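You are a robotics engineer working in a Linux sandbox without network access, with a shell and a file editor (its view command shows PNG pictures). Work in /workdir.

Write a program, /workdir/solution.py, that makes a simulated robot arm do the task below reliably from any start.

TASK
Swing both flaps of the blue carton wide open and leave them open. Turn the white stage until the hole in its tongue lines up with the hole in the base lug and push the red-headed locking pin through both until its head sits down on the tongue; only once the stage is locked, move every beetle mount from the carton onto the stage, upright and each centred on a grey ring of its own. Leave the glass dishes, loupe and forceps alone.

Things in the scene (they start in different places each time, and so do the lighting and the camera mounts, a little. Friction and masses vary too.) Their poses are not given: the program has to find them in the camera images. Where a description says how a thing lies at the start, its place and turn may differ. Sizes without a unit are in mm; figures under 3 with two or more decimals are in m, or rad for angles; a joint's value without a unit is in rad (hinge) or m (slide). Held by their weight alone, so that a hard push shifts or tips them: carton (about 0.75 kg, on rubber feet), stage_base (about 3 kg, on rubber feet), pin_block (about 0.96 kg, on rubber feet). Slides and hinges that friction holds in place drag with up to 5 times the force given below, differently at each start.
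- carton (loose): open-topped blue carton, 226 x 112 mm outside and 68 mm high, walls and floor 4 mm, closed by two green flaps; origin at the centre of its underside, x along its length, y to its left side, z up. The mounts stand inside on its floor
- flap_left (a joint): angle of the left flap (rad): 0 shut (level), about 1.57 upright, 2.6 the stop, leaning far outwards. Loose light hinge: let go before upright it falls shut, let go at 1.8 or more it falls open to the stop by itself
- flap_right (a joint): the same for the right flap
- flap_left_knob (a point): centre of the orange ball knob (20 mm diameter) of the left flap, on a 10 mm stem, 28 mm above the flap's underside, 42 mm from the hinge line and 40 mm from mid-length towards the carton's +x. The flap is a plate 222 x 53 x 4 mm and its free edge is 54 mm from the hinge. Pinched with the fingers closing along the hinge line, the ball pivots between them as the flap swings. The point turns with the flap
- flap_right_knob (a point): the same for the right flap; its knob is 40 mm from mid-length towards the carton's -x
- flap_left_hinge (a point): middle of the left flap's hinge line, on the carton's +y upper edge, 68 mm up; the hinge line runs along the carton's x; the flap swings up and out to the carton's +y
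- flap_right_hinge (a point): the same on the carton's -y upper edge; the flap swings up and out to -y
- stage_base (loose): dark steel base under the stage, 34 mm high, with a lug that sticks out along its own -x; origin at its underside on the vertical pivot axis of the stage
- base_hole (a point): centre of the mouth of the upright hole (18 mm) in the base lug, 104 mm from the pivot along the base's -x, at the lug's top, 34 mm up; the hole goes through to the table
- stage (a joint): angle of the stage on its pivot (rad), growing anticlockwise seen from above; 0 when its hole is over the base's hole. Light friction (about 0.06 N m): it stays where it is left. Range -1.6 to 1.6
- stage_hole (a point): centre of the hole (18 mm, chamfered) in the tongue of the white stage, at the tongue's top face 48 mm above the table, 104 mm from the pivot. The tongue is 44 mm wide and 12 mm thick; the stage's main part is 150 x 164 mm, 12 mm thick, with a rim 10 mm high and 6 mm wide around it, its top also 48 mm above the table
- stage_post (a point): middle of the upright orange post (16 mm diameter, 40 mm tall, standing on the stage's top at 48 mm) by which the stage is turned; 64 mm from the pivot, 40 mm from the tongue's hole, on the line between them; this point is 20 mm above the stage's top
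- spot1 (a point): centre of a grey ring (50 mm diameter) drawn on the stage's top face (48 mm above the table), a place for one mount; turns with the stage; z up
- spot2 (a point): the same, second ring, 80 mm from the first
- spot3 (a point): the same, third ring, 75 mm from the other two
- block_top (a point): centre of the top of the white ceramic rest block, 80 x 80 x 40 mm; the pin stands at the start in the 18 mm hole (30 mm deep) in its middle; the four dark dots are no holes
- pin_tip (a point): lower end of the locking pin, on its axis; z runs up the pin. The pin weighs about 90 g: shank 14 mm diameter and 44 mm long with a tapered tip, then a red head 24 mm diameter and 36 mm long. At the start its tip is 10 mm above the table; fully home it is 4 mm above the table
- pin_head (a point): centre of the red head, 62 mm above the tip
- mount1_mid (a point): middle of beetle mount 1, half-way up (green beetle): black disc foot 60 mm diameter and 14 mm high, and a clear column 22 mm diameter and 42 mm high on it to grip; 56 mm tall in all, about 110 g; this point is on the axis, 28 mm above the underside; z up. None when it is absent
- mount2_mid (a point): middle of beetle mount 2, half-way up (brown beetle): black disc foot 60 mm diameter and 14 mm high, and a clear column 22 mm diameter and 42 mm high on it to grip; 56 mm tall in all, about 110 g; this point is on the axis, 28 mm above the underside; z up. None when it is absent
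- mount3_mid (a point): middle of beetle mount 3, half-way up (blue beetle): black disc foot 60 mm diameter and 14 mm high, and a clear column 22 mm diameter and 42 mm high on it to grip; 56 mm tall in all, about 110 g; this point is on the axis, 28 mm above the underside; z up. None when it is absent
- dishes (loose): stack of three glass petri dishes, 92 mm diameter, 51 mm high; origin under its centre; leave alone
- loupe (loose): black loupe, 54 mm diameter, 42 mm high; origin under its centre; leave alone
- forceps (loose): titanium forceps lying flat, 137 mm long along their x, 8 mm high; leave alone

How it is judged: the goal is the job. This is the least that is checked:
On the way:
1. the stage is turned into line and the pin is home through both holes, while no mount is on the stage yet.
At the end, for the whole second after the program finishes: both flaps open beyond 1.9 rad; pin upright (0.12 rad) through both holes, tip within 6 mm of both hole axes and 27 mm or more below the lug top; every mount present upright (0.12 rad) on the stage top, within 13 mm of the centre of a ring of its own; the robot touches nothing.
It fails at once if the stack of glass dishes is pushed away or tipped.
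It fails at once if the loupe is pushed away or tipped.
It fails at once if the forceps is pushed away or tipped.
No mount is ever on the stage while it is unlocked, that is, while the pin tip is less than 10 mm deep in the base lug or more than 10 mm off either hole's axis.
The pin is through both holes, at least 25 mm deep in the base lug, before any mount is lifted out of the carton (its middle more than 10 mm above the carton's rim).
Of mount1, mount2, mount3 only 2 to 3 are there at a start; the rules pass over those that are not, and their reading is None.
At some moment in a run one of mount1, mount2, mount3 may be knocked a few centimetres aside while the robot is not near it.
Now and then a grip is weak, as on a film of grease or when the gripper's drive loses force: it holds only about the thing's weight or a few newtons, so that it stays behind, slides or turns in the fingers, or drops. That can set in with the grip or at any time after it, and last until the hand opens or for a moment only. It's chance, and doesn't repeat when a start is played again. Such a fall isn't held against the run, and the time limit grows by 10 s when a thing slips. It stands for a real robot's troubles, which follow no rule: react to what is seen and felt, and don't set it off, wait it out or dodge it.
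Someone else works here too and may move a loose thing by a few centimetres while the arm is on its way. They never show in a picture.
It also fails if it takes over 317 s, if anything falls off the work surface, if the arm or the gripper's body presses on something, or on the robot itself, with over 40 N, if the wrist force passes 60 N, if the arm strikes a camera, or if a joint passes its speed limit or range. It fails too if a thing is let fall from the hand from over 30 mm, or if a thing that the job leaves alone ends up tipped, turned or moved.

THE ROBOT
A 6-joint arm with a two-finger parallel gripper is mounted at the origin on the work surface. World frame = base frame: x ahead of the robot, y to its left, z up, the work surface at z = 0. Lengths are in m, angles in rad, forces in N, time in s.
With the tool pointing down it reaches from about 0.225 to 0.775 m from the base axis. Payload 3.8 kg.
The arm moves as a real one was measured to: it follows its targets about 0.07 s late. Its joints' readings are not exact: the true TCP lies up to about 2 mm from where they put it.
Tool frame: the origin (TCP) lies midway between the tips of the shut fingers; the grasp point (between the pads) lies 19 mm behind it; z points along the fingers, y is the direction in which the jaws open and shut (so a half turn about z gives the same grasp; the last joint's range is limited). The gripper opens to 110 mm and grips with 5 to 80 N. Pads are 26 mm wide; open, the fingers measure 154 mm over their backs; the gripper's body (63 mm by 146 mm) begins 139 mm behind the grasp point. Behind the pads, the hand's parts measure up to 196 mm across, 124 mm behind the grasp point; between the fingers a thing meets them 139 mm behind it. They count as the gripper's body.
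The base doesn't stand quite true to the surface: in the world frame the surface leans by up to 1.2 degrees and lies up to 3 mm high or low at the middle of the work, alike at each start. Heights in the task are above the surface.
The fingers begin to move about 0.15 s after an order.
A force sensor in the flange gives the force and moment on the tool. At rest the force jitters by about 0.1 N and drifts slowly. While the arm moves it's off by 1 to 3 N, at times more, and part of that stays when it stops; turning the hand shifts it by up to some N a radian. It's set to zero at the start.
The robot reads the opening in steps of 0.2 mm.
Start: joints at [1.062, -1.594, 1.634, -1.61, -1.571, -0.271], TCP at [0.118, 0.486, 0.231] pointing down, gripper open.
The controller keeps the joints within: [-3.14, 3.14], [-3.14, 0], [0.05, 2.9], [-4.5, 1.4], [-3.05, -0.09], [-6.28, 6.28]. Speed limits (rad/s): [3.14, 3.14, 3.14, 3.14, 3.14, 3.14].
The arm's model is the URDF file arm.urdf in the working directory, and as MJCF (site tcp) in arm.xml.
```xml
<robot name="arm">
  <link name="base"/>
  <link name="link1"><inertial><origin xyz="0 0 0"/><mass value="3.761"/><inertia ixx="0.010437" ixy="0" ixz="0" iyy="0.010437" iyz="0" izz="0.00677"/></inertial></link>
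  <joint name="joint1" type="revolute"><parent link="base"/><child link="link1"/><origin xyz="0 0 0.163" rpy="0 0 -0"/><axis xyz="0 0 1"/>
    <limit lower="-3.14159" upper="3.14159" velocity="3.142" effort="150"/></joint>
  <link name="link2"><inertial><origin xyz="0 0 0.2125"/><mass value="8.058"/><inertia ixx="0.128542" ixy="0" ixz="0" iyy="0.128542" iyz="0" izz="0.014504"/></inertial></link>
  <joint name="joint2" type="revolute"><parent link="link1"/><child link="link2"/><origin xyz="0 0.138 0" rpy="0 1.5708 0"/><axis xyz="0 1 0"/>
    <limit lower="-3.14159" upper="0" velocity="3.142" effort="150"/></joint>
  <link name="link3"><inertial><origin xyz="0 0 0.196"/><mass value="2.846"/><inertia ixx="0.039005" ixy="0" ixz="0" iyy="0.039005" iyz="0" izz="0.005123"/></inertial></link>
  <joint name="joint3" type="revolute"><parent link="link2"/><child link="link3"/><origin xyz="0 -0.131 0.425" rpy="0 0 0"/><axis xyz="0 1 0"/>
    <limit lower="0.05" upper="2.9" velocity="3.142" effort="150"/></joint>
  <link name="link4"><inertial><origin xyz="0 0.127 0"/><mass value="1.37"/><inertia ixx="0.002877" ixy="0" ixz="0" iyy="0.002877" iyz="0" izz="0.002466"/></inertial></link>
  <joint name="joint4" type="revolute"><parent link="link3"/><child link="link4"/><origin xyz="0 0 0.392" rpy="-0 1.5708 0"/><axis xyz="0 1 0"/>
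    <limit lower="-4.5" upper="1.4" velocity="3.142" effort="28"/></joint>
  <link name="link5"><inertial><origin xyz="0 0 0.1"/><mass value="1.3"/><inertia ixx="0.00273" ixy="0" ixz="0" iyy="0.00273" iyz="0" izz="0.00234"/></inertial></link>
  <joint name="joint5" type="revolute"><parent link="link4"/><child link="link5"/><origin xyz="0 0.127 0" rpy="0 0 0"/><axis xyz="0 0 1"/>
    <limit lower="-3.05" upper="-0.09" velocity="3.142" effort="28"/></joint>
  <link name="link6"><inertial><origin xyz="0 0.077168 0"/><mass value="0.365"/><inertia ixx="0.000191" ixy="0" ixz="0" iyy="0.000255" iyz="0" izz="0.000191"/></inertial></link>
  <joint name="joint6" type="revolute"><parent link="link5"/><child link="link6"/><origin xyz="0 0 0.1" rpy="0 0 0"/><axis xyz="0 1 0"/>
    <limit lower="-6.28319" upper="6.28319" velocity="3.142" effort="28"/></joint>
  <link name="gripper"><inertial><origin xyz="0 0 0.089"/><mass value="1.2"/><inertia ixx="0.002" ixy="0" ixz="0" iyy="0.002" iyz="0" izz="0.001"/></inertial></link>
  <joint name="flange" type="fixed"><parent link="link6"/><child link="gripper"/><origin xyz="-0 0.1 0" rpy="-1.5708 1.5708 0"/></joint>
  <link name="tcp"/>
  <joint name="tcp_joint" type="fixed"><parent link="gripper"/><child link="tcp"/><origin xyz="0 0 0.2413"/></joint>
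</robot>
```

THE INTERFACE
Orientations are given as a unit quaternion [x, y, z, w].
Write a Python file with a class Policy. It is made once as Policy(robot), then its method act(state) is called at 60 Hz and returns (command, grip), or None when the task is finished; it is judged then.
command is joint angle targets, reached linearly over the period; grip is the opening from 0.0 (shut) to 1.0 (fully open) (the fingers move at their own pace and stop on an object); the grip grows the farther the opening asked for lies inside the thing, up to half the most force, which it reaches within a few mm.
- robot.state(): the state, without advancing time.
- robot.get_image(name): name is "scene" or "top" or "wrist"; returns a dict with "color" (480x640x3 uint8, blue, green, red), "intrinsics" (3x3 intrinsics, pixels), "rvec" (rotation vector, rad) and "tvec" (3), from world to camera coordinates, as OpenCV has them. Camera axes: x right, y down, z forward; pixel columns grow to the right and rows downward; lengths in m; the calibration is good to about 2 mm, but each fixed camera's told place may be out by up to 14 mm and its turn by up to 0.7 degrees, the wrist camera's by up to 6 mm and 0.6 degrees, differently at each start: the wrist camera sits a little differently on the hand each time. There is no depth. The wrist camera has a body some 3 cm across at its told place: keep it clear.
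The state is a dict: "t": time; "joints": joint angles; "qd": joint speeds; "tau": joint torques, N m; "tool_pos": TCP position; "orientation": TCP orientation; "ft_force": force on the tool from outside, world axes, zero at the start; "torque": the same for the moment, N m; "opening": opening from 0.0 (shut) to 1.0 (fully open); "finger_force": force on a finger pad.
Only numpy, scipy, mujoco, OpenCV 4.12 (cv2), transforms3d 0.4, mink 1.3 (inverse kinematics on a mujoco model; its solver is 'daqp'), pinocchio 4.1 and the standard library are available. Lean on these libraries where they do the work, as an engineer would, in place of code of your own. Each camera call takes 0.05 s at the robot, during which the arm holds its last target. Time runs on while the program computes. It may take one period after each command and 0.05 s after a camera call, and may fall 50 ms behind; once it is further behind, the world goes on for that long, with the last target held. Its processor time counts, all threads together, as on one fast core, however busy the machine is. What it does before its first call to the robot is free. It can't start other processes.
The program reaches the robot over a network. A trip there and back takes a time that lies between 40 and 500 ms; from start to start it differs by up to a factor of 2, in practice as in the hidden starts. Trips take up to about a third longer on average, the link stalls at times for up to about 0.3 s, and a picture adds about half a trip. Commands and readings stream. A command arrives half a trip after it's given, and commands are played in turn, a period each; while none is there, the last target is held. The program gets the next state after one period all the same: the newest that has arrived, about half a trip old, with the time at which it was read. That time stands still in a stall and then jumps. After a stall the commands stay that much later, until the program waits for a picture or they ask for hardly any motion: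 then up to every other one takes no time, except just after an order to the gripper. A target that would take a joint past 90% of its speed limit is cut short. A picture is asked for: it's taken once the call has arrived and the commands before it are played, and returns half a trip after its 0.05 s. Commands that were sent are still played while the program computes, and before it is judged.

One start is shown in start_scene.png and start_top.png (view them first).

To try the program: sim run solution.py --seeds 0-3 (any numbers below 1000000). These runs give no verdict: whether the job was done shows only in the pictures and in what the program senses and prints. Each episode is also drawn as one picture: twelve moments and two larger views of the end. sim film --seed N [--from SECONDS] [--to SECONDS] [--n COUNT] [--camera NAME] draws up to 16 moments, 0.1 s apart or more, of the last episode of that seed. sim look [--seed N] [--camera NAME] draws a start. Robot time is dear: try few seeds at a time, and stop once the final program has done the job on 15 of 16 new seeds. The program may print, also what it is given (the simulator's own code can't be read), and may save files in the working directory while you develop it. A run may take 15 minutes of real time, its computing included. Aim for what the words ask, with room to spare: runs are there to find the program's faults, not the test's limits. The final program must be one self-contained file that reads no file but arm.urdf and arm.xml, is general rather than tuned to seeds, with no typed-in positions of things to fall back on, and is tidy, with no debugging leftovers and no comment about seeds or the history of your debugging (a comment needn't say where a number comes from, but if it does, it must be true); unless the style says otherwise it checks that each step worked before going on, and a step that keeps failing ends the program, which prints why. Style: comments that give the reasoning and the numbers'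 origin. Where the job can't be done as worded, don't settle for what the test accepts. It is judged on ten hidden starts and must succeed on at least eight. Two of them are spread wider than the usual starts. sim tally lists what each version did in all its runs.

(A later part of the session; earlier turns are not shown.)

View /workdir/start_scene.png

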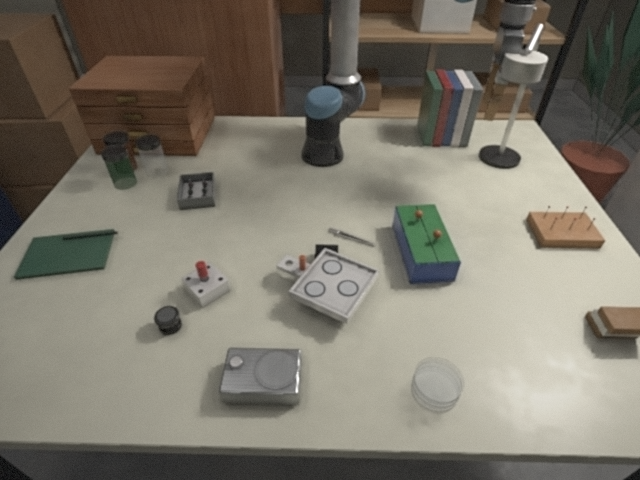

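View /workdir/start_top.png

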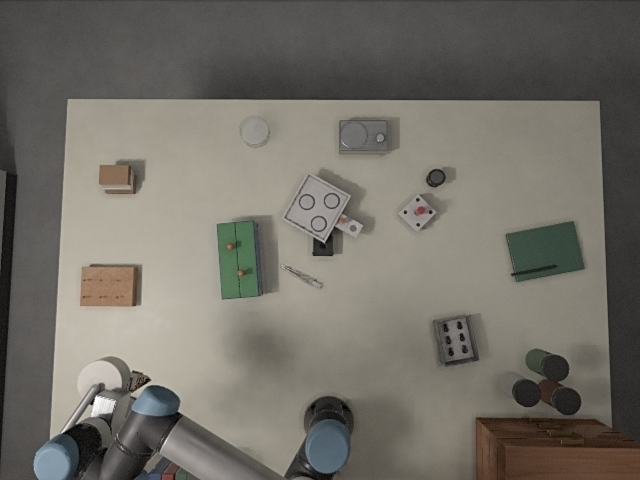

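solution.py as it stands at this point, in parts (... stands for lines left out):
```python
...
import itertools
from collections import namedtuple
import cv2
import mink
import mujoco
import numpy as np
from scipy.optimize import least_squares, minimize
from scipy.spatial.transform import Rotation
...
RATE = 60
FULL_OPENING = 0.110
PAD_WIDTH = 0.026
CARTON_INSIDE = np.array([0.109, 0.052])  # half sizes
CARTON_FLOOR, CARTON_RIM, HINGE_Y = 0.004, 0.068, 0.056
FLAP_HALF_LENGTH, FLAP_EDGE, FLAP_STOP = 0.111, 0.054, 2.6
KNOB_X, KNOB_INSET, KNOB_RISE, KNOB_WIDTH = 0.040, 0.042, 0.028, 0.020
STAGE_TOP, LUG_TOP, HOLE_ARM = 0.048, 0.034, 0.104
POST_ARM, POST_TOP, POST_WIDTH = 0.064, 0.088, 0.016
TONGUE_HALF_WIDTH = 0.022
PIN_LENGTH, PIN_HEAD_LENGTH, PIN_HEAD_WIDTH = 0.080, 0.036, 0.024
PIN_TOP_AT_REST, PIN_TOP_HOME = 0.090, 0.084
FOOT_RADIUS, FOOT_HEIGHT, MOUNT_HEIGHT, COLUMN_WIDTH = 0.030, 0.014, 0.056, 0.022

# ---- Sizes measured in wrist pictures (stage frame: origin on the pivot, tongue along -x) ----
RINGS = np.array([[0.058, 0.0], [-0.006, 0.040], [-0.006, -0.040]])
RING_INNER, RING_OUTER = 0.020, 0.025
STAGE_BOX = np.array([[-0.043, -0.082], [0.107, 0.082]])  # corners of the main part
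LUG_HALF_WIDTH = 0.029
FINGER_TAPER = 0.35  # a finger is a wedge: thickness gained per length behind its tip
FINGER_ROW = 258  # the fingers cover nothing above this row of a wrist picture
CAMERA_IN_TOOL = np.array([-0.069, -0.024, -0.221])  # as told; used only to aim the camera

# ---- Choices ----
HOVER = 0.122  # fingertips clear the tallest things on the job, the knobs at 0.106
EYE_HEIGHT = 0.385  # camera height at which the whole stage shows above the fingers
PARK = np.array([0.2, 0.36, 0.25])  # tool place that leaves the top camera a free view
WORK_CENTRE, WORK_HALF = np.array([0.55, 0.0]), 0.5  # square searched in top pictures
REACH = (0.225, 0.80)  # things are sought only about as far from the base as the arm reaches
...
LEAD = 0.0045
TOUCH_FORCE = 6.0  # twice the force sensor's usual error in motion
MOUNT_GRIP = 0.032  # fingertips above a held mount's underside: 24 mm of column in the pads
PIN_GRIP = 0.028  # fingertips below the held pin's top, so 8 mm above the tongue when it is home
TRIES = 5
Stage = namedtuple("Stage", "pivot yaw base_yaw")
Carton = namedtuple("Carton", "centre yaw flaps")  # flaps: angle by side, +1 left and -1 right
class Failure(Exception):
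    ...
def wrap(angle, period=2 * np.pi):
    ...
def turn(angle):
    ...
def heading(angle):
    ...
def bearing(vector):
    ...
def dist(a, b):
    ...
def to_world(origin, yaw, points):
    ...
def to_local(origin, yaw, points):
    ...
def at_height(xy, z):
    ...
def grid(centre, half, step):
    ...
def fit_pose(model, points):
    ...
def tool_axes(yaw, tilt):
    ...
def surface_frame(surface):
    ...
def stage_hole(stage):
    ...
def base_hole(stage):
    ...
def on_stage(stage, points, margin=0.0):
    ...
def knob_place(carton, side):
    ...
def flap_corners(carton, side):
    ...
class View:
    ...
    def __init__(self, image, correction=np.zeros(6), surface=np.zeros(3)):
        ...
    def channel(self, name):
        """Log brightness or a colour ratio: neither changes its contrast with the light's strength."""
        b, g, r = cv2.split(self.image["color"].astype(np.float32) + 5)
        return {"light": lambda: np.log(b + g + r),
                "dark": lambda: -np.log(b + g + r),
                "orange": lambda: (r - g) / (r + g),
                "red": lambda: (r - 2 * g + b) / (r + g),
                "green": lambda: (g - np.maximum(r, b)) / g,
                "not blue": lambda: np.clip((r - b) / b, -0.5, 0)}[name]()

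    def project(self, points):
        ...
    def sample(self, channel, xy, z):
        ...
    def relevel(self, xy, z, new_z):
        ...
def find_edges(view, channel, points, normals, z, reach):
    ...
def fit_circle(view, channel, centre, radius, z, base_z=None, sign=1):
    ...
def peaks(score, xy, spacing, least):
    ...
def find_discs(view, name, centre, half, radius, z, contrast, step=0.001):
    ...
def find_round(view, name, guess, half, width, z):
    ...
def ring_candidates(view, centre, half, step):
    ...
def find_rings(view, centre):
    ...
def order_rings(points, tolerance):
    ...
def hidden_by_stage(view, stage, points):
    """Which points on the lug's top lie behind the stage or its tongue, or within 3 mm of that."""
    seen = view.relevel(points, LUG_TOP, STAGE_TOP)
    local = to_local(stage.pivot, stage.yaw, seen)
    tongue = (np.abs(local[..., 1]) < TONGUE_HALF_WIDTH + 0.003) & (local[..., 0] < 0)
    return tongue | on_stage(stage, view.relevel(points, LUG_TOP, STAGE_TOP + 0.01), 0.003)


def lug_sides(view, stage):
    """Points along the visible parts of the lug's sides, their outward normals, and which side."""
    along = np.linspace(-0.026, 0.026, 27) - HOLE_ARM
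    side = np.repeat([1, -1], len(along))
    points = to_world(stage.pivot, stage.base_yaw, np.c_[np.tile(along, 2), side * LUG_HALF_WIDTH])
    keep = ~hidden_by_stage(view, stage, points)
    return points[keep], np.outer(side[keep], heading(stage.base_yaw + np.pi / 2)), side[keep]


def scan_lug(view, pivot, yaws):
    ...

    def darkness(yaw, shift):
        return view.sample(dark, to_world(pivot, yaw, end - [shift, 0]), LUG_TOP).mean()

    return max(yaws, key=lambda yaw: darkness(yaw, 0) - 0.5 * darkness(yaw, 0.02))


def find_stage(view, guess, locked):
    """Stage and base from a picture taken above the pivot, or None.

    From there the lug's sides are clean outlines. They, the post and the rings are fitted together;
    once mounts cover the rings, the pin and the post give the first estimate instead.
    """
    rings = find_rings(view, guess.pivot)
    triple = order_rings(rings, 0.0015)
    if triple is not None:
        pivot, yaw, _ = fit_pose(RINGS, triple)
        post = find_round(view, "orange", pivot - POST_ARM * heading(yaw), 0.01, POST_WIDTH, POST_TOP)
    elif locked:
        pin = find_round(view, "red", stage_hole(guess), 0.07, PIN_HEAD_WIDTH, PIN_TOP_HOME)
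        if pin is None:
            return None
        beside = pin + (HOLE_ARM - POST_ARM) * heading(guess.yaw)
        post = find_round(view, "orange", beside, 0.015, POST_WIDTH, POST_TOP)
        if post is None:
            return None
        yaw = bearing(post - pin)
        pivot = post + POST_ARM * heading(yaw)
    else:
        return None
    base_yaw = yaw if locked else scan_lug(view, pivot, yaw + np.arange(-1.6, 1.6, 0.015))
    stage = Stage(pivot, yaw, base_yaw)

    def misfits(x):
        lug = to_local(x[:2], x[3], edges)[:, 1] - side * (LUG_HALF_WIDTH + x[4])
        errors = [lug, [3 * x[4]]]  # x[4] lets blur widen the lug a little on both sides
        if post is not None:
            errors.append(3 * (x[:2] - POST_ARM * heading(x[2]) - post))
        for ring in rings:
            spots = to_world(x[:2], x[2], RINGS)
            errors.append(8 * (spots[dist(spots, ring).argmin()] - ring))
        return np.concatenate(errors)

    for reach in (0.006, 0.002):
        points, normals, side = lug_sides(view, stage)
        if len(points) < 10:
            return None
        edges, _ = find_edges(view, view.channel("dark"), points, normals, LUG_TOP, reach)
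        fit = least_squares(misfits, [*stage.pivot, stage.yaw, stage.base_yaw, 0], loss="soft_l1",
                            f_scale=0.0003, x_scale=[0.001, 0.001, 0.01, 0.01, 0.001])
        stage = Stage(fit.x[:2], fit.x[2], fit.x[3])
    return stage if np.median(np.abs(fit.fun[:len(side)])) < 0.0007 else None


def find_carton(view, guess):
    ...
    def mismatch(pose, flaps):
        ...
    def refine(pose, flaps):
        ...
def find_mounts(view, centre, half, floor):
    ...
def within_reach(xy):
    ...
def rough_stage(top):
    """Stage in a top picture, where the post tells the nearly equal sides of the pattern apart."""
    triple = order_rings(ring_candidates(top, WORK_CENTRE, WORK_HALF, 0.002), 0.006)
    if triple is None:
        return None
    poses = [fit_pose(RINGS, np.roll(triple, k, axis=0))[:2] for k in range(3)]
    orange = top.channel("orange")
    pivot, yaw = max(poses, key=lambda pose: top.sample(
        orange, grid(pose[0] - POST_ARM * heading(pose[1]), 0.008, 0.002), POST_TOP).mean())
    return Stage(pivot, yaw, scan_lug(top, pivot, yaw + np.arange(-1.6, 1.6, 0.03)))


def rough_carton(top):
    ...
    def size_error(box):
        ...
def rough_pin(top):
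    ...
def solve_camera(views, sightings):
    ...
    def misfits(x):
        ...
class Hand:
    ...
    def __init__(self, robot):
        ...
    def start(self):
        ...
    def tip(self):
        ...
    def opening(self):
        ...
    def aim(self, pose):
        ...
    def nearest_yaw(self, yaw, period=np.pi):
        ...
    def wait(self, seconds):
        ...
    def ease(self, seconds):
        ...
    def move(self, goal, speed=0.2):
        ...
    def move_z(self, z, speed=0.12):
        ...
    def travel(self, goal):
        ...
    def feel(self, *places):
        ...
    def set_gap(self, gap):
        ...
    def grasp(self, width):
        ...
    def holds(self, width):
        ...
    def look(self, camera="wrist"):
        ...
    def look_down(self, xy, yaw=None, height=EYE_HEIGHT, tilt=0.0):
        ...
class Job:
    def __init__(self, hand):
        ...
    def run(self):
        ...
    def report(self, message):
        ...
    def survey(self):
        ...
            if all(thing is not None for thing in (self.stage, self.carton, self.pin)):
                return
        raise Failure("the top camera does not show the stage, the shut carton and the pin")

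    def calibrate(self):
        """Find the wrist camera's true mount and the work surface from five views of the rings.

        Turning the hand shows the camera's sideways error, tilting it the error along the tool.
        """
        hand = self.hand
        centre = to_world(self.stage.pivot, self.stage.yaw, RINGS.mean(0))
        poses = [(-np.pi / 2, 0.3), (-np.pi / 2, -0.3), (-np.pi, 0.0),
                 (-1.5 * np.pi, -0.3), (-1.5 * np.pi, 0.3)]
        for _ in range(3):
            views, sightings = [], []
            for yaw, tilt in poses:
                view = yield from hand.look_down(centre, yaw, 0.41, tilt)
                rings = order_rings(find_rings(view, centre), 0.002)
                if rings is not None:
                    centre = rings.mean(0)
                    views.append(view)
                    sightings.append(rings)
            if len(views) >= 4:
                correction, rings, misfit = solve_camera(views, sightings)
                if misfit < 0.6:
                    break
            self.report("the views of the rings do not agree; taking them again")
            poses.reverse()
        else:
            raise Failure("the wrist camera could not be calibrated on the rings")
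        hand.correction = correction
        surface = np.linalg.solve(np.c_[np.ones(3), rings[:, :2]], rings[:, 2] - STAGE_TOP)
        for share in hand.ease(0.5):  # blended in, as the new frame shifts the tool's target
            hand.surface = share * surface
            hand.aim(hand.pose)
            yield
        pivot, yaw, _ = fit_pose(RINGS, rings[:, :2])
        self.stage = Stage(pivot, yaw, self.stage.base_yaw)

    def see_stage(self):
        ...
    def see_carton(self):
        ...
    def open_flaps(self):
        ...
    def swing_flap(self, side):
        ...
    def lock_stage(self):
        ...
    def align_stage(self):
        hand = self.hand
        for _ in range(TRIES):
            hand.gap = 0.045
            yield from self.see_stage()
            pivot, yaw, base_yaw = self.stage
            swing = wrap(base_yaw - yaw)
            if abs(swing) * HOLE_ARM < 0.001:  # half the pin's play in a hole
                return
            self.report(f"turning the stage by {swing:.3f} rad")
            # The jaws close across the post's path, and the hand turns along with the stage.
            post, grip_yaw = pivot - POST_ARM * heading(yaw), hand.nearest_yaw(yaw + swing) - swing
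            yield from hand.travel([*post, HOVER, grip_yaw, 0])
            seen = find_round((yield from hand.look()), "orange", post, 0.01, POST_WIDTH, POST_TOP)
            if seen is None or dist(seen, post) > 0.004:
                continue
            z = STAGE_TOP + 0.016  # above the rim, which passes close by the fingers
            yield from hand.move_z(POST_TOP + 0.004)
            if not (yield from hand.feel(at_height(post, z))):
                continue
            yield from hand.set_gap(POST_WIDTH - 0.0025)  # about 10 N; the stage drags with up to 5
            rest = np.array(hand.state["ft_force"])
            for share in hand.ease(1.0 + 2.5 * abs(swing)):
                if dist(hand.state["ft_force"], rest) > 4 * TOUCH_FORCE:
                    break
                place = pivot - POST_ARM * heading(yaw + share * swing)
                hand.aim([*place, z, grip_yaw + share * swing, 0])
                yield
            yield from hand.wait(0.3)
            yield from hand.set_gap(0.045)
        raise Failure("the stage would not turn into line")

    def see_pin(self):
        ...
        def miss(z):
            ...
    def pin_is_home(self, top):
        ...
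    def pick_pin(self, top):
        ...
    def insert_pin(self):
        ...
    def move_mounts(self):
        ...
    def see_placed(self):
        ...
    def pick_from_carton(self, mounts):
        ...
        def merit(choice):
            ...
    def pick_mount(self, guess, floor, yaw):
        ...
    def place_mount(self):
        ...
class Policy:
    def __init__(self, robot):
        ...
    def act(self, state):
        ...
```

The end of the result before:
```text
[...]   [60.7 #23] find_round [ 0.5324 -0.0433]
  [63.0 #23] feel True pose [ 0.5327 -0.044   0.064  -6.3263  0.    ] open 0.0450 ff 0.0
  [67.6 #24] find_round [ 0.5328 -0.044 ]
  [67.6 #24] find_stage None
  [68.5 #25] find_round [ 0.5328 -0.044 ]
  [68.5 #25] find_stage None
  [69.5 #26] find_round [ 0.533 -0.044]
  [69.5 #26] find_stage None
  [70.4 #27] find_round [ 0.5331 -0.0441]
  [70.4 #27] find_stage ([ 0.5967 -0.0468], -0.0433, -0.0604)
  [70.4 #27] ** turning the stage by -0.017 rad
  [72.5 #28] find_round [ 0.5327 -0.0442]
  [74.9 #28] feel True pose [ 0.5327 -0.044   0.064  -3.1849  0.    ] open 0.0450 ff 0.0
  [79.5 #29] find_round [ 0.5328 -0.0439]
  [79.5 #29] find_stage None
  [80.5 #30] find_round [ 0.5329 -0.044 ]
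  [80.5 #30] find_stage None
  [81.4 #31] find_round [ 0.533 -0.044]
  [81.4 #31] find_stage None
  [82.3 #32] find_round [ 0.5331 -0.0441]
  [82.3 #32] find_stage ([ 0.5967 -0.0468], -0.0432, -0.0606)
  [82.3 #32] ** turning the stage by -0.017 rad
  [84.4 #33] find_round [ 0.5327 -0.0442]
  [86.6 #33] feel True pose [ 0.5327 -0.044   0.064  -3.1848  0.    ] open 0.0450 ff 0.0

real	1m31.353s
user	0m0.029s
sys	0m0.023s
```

```bash
cd /workdir; cat > dev/off.py <<'E'
import sys; sys.path.insert(0,'.')
from solution import *
import pickle
np.set_printoptions(precision=5,suppress=True,linewidth=170)
def load(tag):
    L=pickle.load(open(f'dev/log_{tag}.pk','rb'))
    return L,[View(l,l['corr'] if l['name']=='wrist' else np.zeros(6),l['surf']) for l in L]
E
cat > dev/t4.py <<'E'
from off import *
L,V=load(75923); o=[]
for i in (12,14,17):
    v=V[i]; g=to_world(np.array([.5967,-.0468]),-.06,grid((-.104,0),.05,.00016)); im=v.sample(v.image['color'],g,.034)
    for y in (-.029,.029): cv2.line(im,(0,int((y+.05)/.00016)),(100,int((y+.05)/.00016)),(0,0,255))
    o.append(im)
cv2.imwrite('m.png',np.vstack([np.hstack(o),cv2.resize(np.hstack([L[i]['color'] for i in (12,14,13)]),(3*o[0].shape[1],470))]))
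E
python3 dev/t4.py
```

View /workdir/m.png

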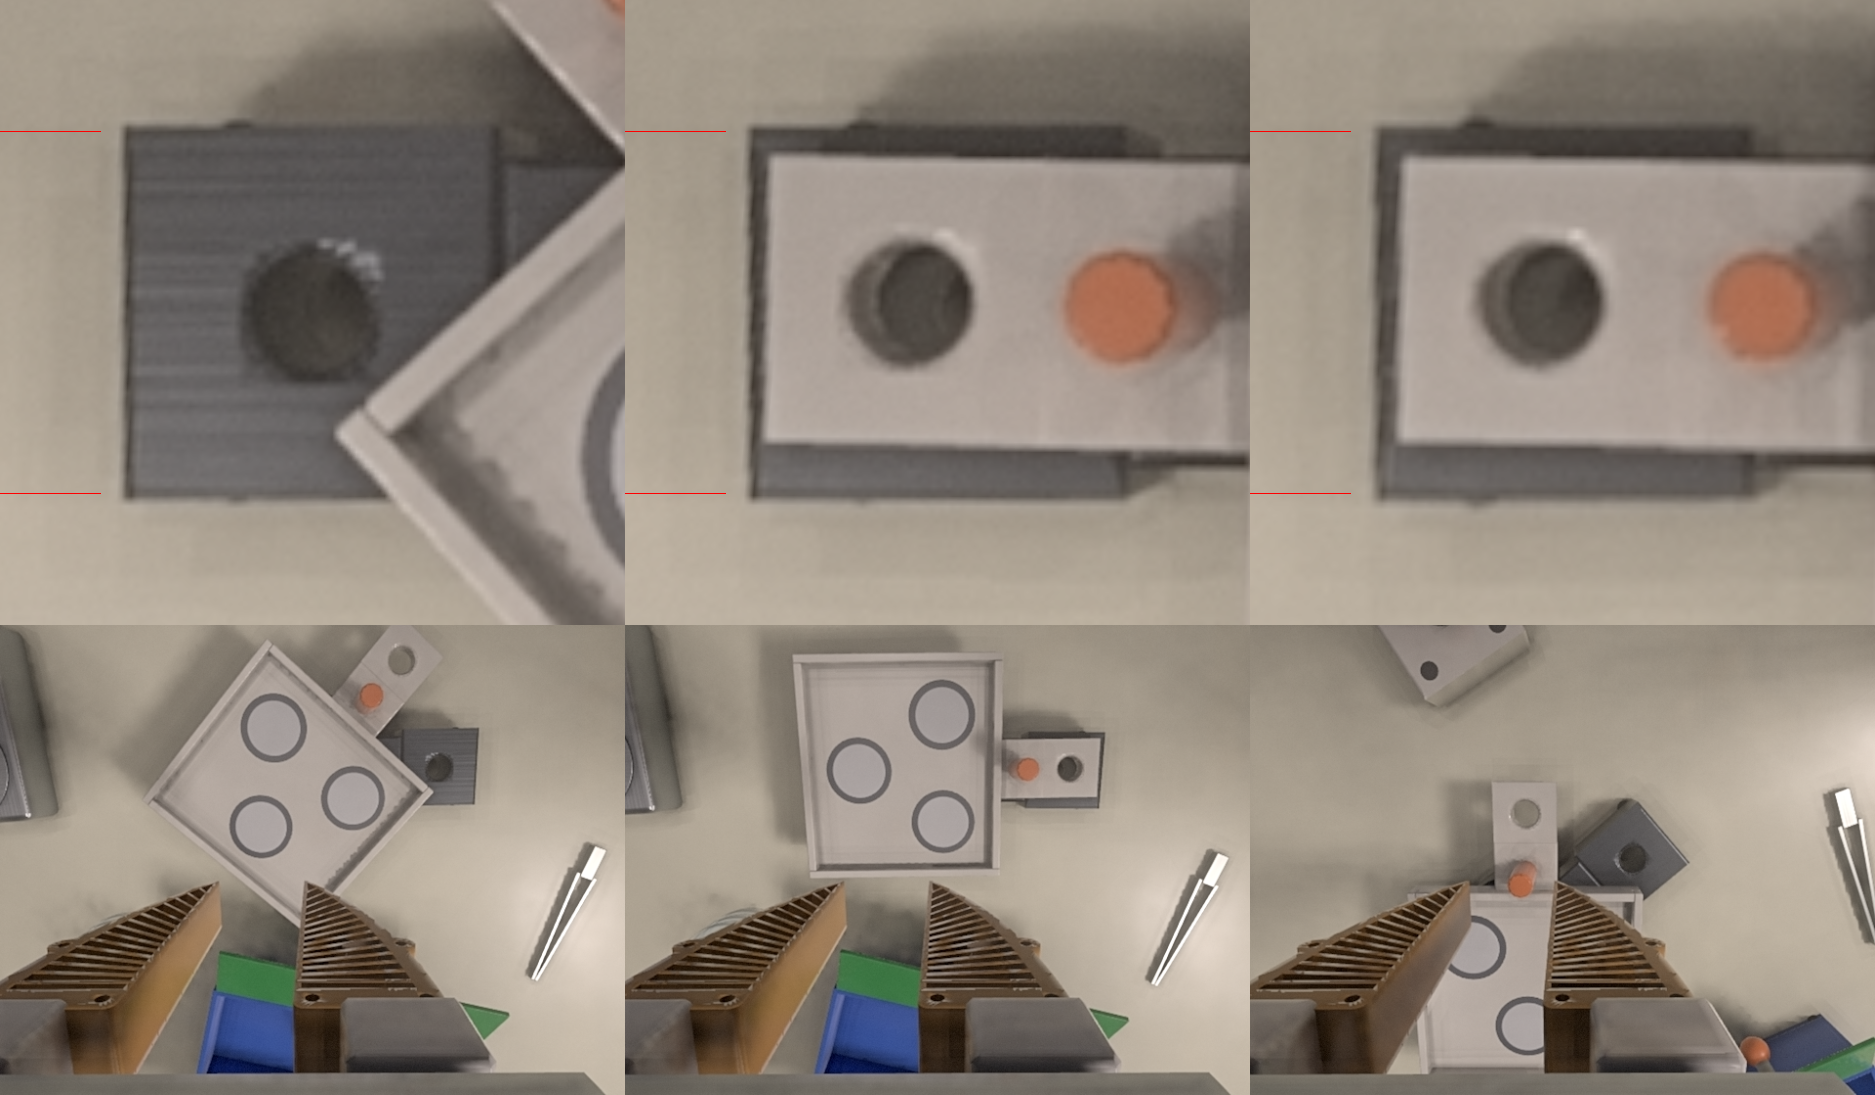

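```bash
cd /workdir; cat > dev/ed.py <<'E'
def edit(*pairs):
    s=open('solution.py').read()
    for a,b in zip(pairs[::2],pairs[1::2]):
        if isinstance(a,tuple):
            assert s.count(a[0])==1,(a[0],s.count(a[0])); i=s.index(a[0]); j=s.index(a[1],i+1); s=s[:i]+b+s[j:]
        else:
            assert s.count(a)==1,(a,s.count(a)); s=s.replace(a,b)
    open('solution.py','w').write(s)
E
cat > dev/e1.py <<'E'
from ed import edit
edit('LUG_HALF_WIDTH = 0.029','LUG_HALF_WIDTH = 0.030',
'"red": lambda: (r - 2 * g + b) / (r + g),','"red": lambda: np.maximum((r - 2 * g + b) / (r + g), 0),',
('def lug_sides','def find_stage'),'''def lug_outline(view, stage):
    """Visible points of the lug's two sides and its end, and their normals, in the base's frame."""
    along = np.linspace(-0.026, 0.026, 27)
    normals = np.repeat([[0.0, 1.0], [0.0, -1.0], [-1.0, 0.0]], len(along), axis=0)
    points = [-HOLE_ARM, 0] + LUG_HALF_WIDTH * normals + np.tile(along, 3)[:, None] * normals[:, ::-1]
    visible = ~hidden_by_stage(view, stage, to_world(stage.pivot, stage.base_yaw, points))
    return points[visible], normals[visible]


def scan_lug(view, pivot, yaw):
    """The base yaw, within the joint's range, at which the lug's outline shows most clearly."""
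    dark = view.channel("dark")

    def contrast(base_yaw):
        points, normals = lug_outline(view, Stage(pivot, yaw, base_yaw))
        if len(points) == 0:
            return 0.0
        pairs = np.array([points - 0.002 * normals, points + 0.002 * normals])
        inside, outside = view.sample(dark, to_world(pivot, base_yaw, pairs), LUG_TOP)
        return np.sum(inside - outside)

    return max(yaw + np.arange(-1.6, 1.6, 0.015), key=contrast)


''',
'''    tongue = (np.abs(local[..., 1]) < TONGUE_HALF_WIDTH + 0.003) & (local[..., 0] < 0)
''','''    tongue = (np.abs(local[..., 1]) < TONGUE_HALF_WIDTH + 0.003) & (local[..., 0] < 0)
''',
'scan_lug(view, pivot, yaw + np.arange(-1.6, 1.6, 0.015))','scan_lug(view, pivot, yaw)',
'scan_lug(top, pivot, yaw + np.arange(-1.6, 1.6, 0.03))','scan_lug(top, pivot, yaw)',
('        lug = to_local(x[:2], x[3], edges)','        if post is not None'),'''        lug = np.sum((to_local(x[:2], x[3], edges) - points) * normals, axis=1) - x[4]
        errors = [lug, [3 * x[4]]]  # x[4] lets blur widen the lug a little all round
''',
'''        points, normals, side = lug_sides(view, stage)
''','''        points, normals = lug_outline(view, stage)
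''',
'''edges, _ = find_edges(view, view.channel("dark"), points, normals, LUG_TOP, reach)''',
'''edges, _ = find_edges(view, view.channel("dark"), to_world(stage.pivot, stage.base_yaw, points),
                              to_world(0, stage.base_yaw, normals), LUG_TOP, reach)''',
'fit.fun[:len(side)]','fit.fun[:len(points)]',
('        poses = [(-np.pi / 2, 0.3)','                rings = order'),'''        poses = [(-np.pi / 2, 0.3, 0.0), (-np.pi / 2, -0.3, -0.1), (-np.pi, 0.0, 0.1), (-np.pi, 0.0, -0.1),
                 (-1.5 * np.pi, -0.3, 0.1), (-1.5 * np.pi, 0.3, 0.0)]
        for _ in range(3):
            views, sightings = [], []
            for yaw, tilt, aside in poses:
                view = yield from hand.look_down(to_world(centre, yaw, [0, aside]), yaw, 0.41, tilt)
''','from five views','from six views','len(views) >= 4','len(views) >= 5',
"""tilting it the error along the tool.
""","""tilting it the error along the tool,
        and stepping aside the camera's turn about its own axis.
""",
'''        hand = self.hand
        for _ in range(TRIES):
            hand.gap = 0.045
''','''        hand = self.hand
        # The soft pads give under the pivot's drag, so the hand must go further than the stage.
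        # A shortfall of 0.02 rad was measured; what a turn leaves corrects this first estimate.
        extra, direction = 0.015, 0
        for _ in range(TRIES):
            hand.gap = 0.045
''',
'''            self.report(f"turning the stage by {swing:.3f} rad")
''','''            self.report(f"turning the stage by {swing:.3f} rad")
            if abs(swing) < 0.05:
                extra = np.clip(extra + direction * swing, 0, 0.05)
            swing, direction = swing + np.sign(swing) * extra, 0
''',
'''            yield from hand.wait(0.3)
            yield from hand.set_gap(0.045)
''','''            direction = np.sign(swing)
            yield from hand.wait(0.3)
            yield from hand.set_gap(0.045)
''')
E
python3 dev/e1.py; cat > dev/t5.py <<'E'
from off import *
import time
L,V=load(75923); print(rough_pin(V[0]),rough_stage(V[0]))
for i in (12,14,15,16,17,19):
    t=time.time(); print(find_stage(V[i],Stage(np.array([.5967,-.0468]),0,0),False),time.time()-t)
T=np.load('dev/tr_75923.npy')
for r in T[(T[:,0]>50.8)&(T[:,0]<55)][::12]: print(r[0].round(2),r[7:15])
E
python3 dev/t5.py
```

```text
[ 0.458 -0.23 ] Stage(pivot=array([ 0.58495, -0.02463]), yaw=np.float64(0.7661697642977411), base_yaw=np.float64(-0.06883023570226399))
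Stage(pivot=array([ 0.59653, -0.04672]), yaw=np.float64(0.7786616122484983), base_yaw=np.float64(-0.05876569401345694)) 0.09675812721252441
Stage(pivot=array([ 0.59645, -0.04678]), yaw=np.float64(-0.04151475612101995), base_yaw=np.float64(-0.05976249244391012)) 0.08001971244812012
Stage(pivot=array([ 0.59651, -0.04678]), yaw=np.float64(-0.04153722800053713), base_yaw=np.float64(-0.06058400941868827)) 0.08039188385009766
Stage(pivot=array([ 0.59659, -0.04677]), yaw=np.float64(-0.04162494719871514), base_yaw=np.float64(-0.060181712271923926)) 0.08272719383239746
Stage(pivot=array([ 0.59666, -0.04678]), yaw=np.float64(-0.04158765432728961), base_yaw=np.float64(-0.06105570715603314)) 0.08007121086120605
Stage(pivot=array([ 0.59644, -0.04677]), yaw=np.float64(-0.04385919664549354), base_yaw=np.float64(-0.05989658092065239)) 0.07998514175415039
50.81 [-6.94918  0.67778  0.51492  0.04504  0.       0.53184 -0.04394  0.07194]
51.0 [-7.41642  1.01068  0.73983  0.04504  0.       0.53188 -0.04395  0.06694]
51.2 [-7.45493  0.97381 -0.18553  0.04504  0.       0.53185 -0.04394  0.06236]
51.4 [-7.59469  0.51438  0.36707  0.04504  0.       0.53196 -0.04398  0.0623 ]
51.6 [-7.71792  2.72752  0.48281  0.01455  3.12927  0.53196 -0.04375  0.06228]
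51.8 [-7.46723  2.89193  0.44558  0.01363  8.34003  0.53197 -0.04365  0.06228]
51.99 [-7.5759   2.32866  0.37704  0.01363  8.37521  0.53197 -0.04362  0.06229]
52.21 [-7.4815   0.33775 -0.06283  0.01363  8.33497  0.53197 -0.04353  0.06229]
52.4 [-7.05662 -1.57296 -0.3993   0.01363  8.35354  0.53199 -0.04344  0.0623 ]
52.6 [-7.12654 -3.29336 -0.70228  0.01363  8.42533  0.53203 -0.04336  0.06232]
52.81 [-7.09668 -3.29904 -0.68609  0.01363  8.42488  0.53203 -0.04324  0.06232]
53.0 [-7.30536 -3.11394 -0.69381  0.01363  8.42458  0.53203 -0.04324  0.06232]
53.2 [-7.43451 -3.05066 -0.66909  0.01363  8.42477  0.53204 -0.04324  0.06232]
53.41 [-7.74623  0.1706   0.72145  0.04342  0.       0.53203 -0.04273  0.0623 ]
53.61 [-7.7209   0.37135  0.57501  0.04504  0.       0.532   -0.04272  0.06233]
53.8 [-7.66922  0.67266 -2.15589  0.04504  0.       0.53153 -0.04261  0.07729]
54.0 [-7.09223  0.77623  1.21946  0.04504  0.       0.53169 -0.04269  0.11093]
54.2 [-8.1025   0.97228 -0.54032  0.04504  0.       0.53201 -0.04222  0.12074]
54.39 [-8.51864  0.30994  0.07624  0.04504  0.       0.53757 -0.03827  0.12323]
54.59 [-8.59083  1.39377 -0.28094  0.04504  0.       0.54965 -0.02989  0.12889]
54.8 [-9.55653  3.72531  0.24881  0.04504  0.       0.56685 -0.01795  0.13695]
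54.99 [-10.56693   5.54028   1.60915   0.04504   0.        0.5843   -0.00582   0.14512]
```

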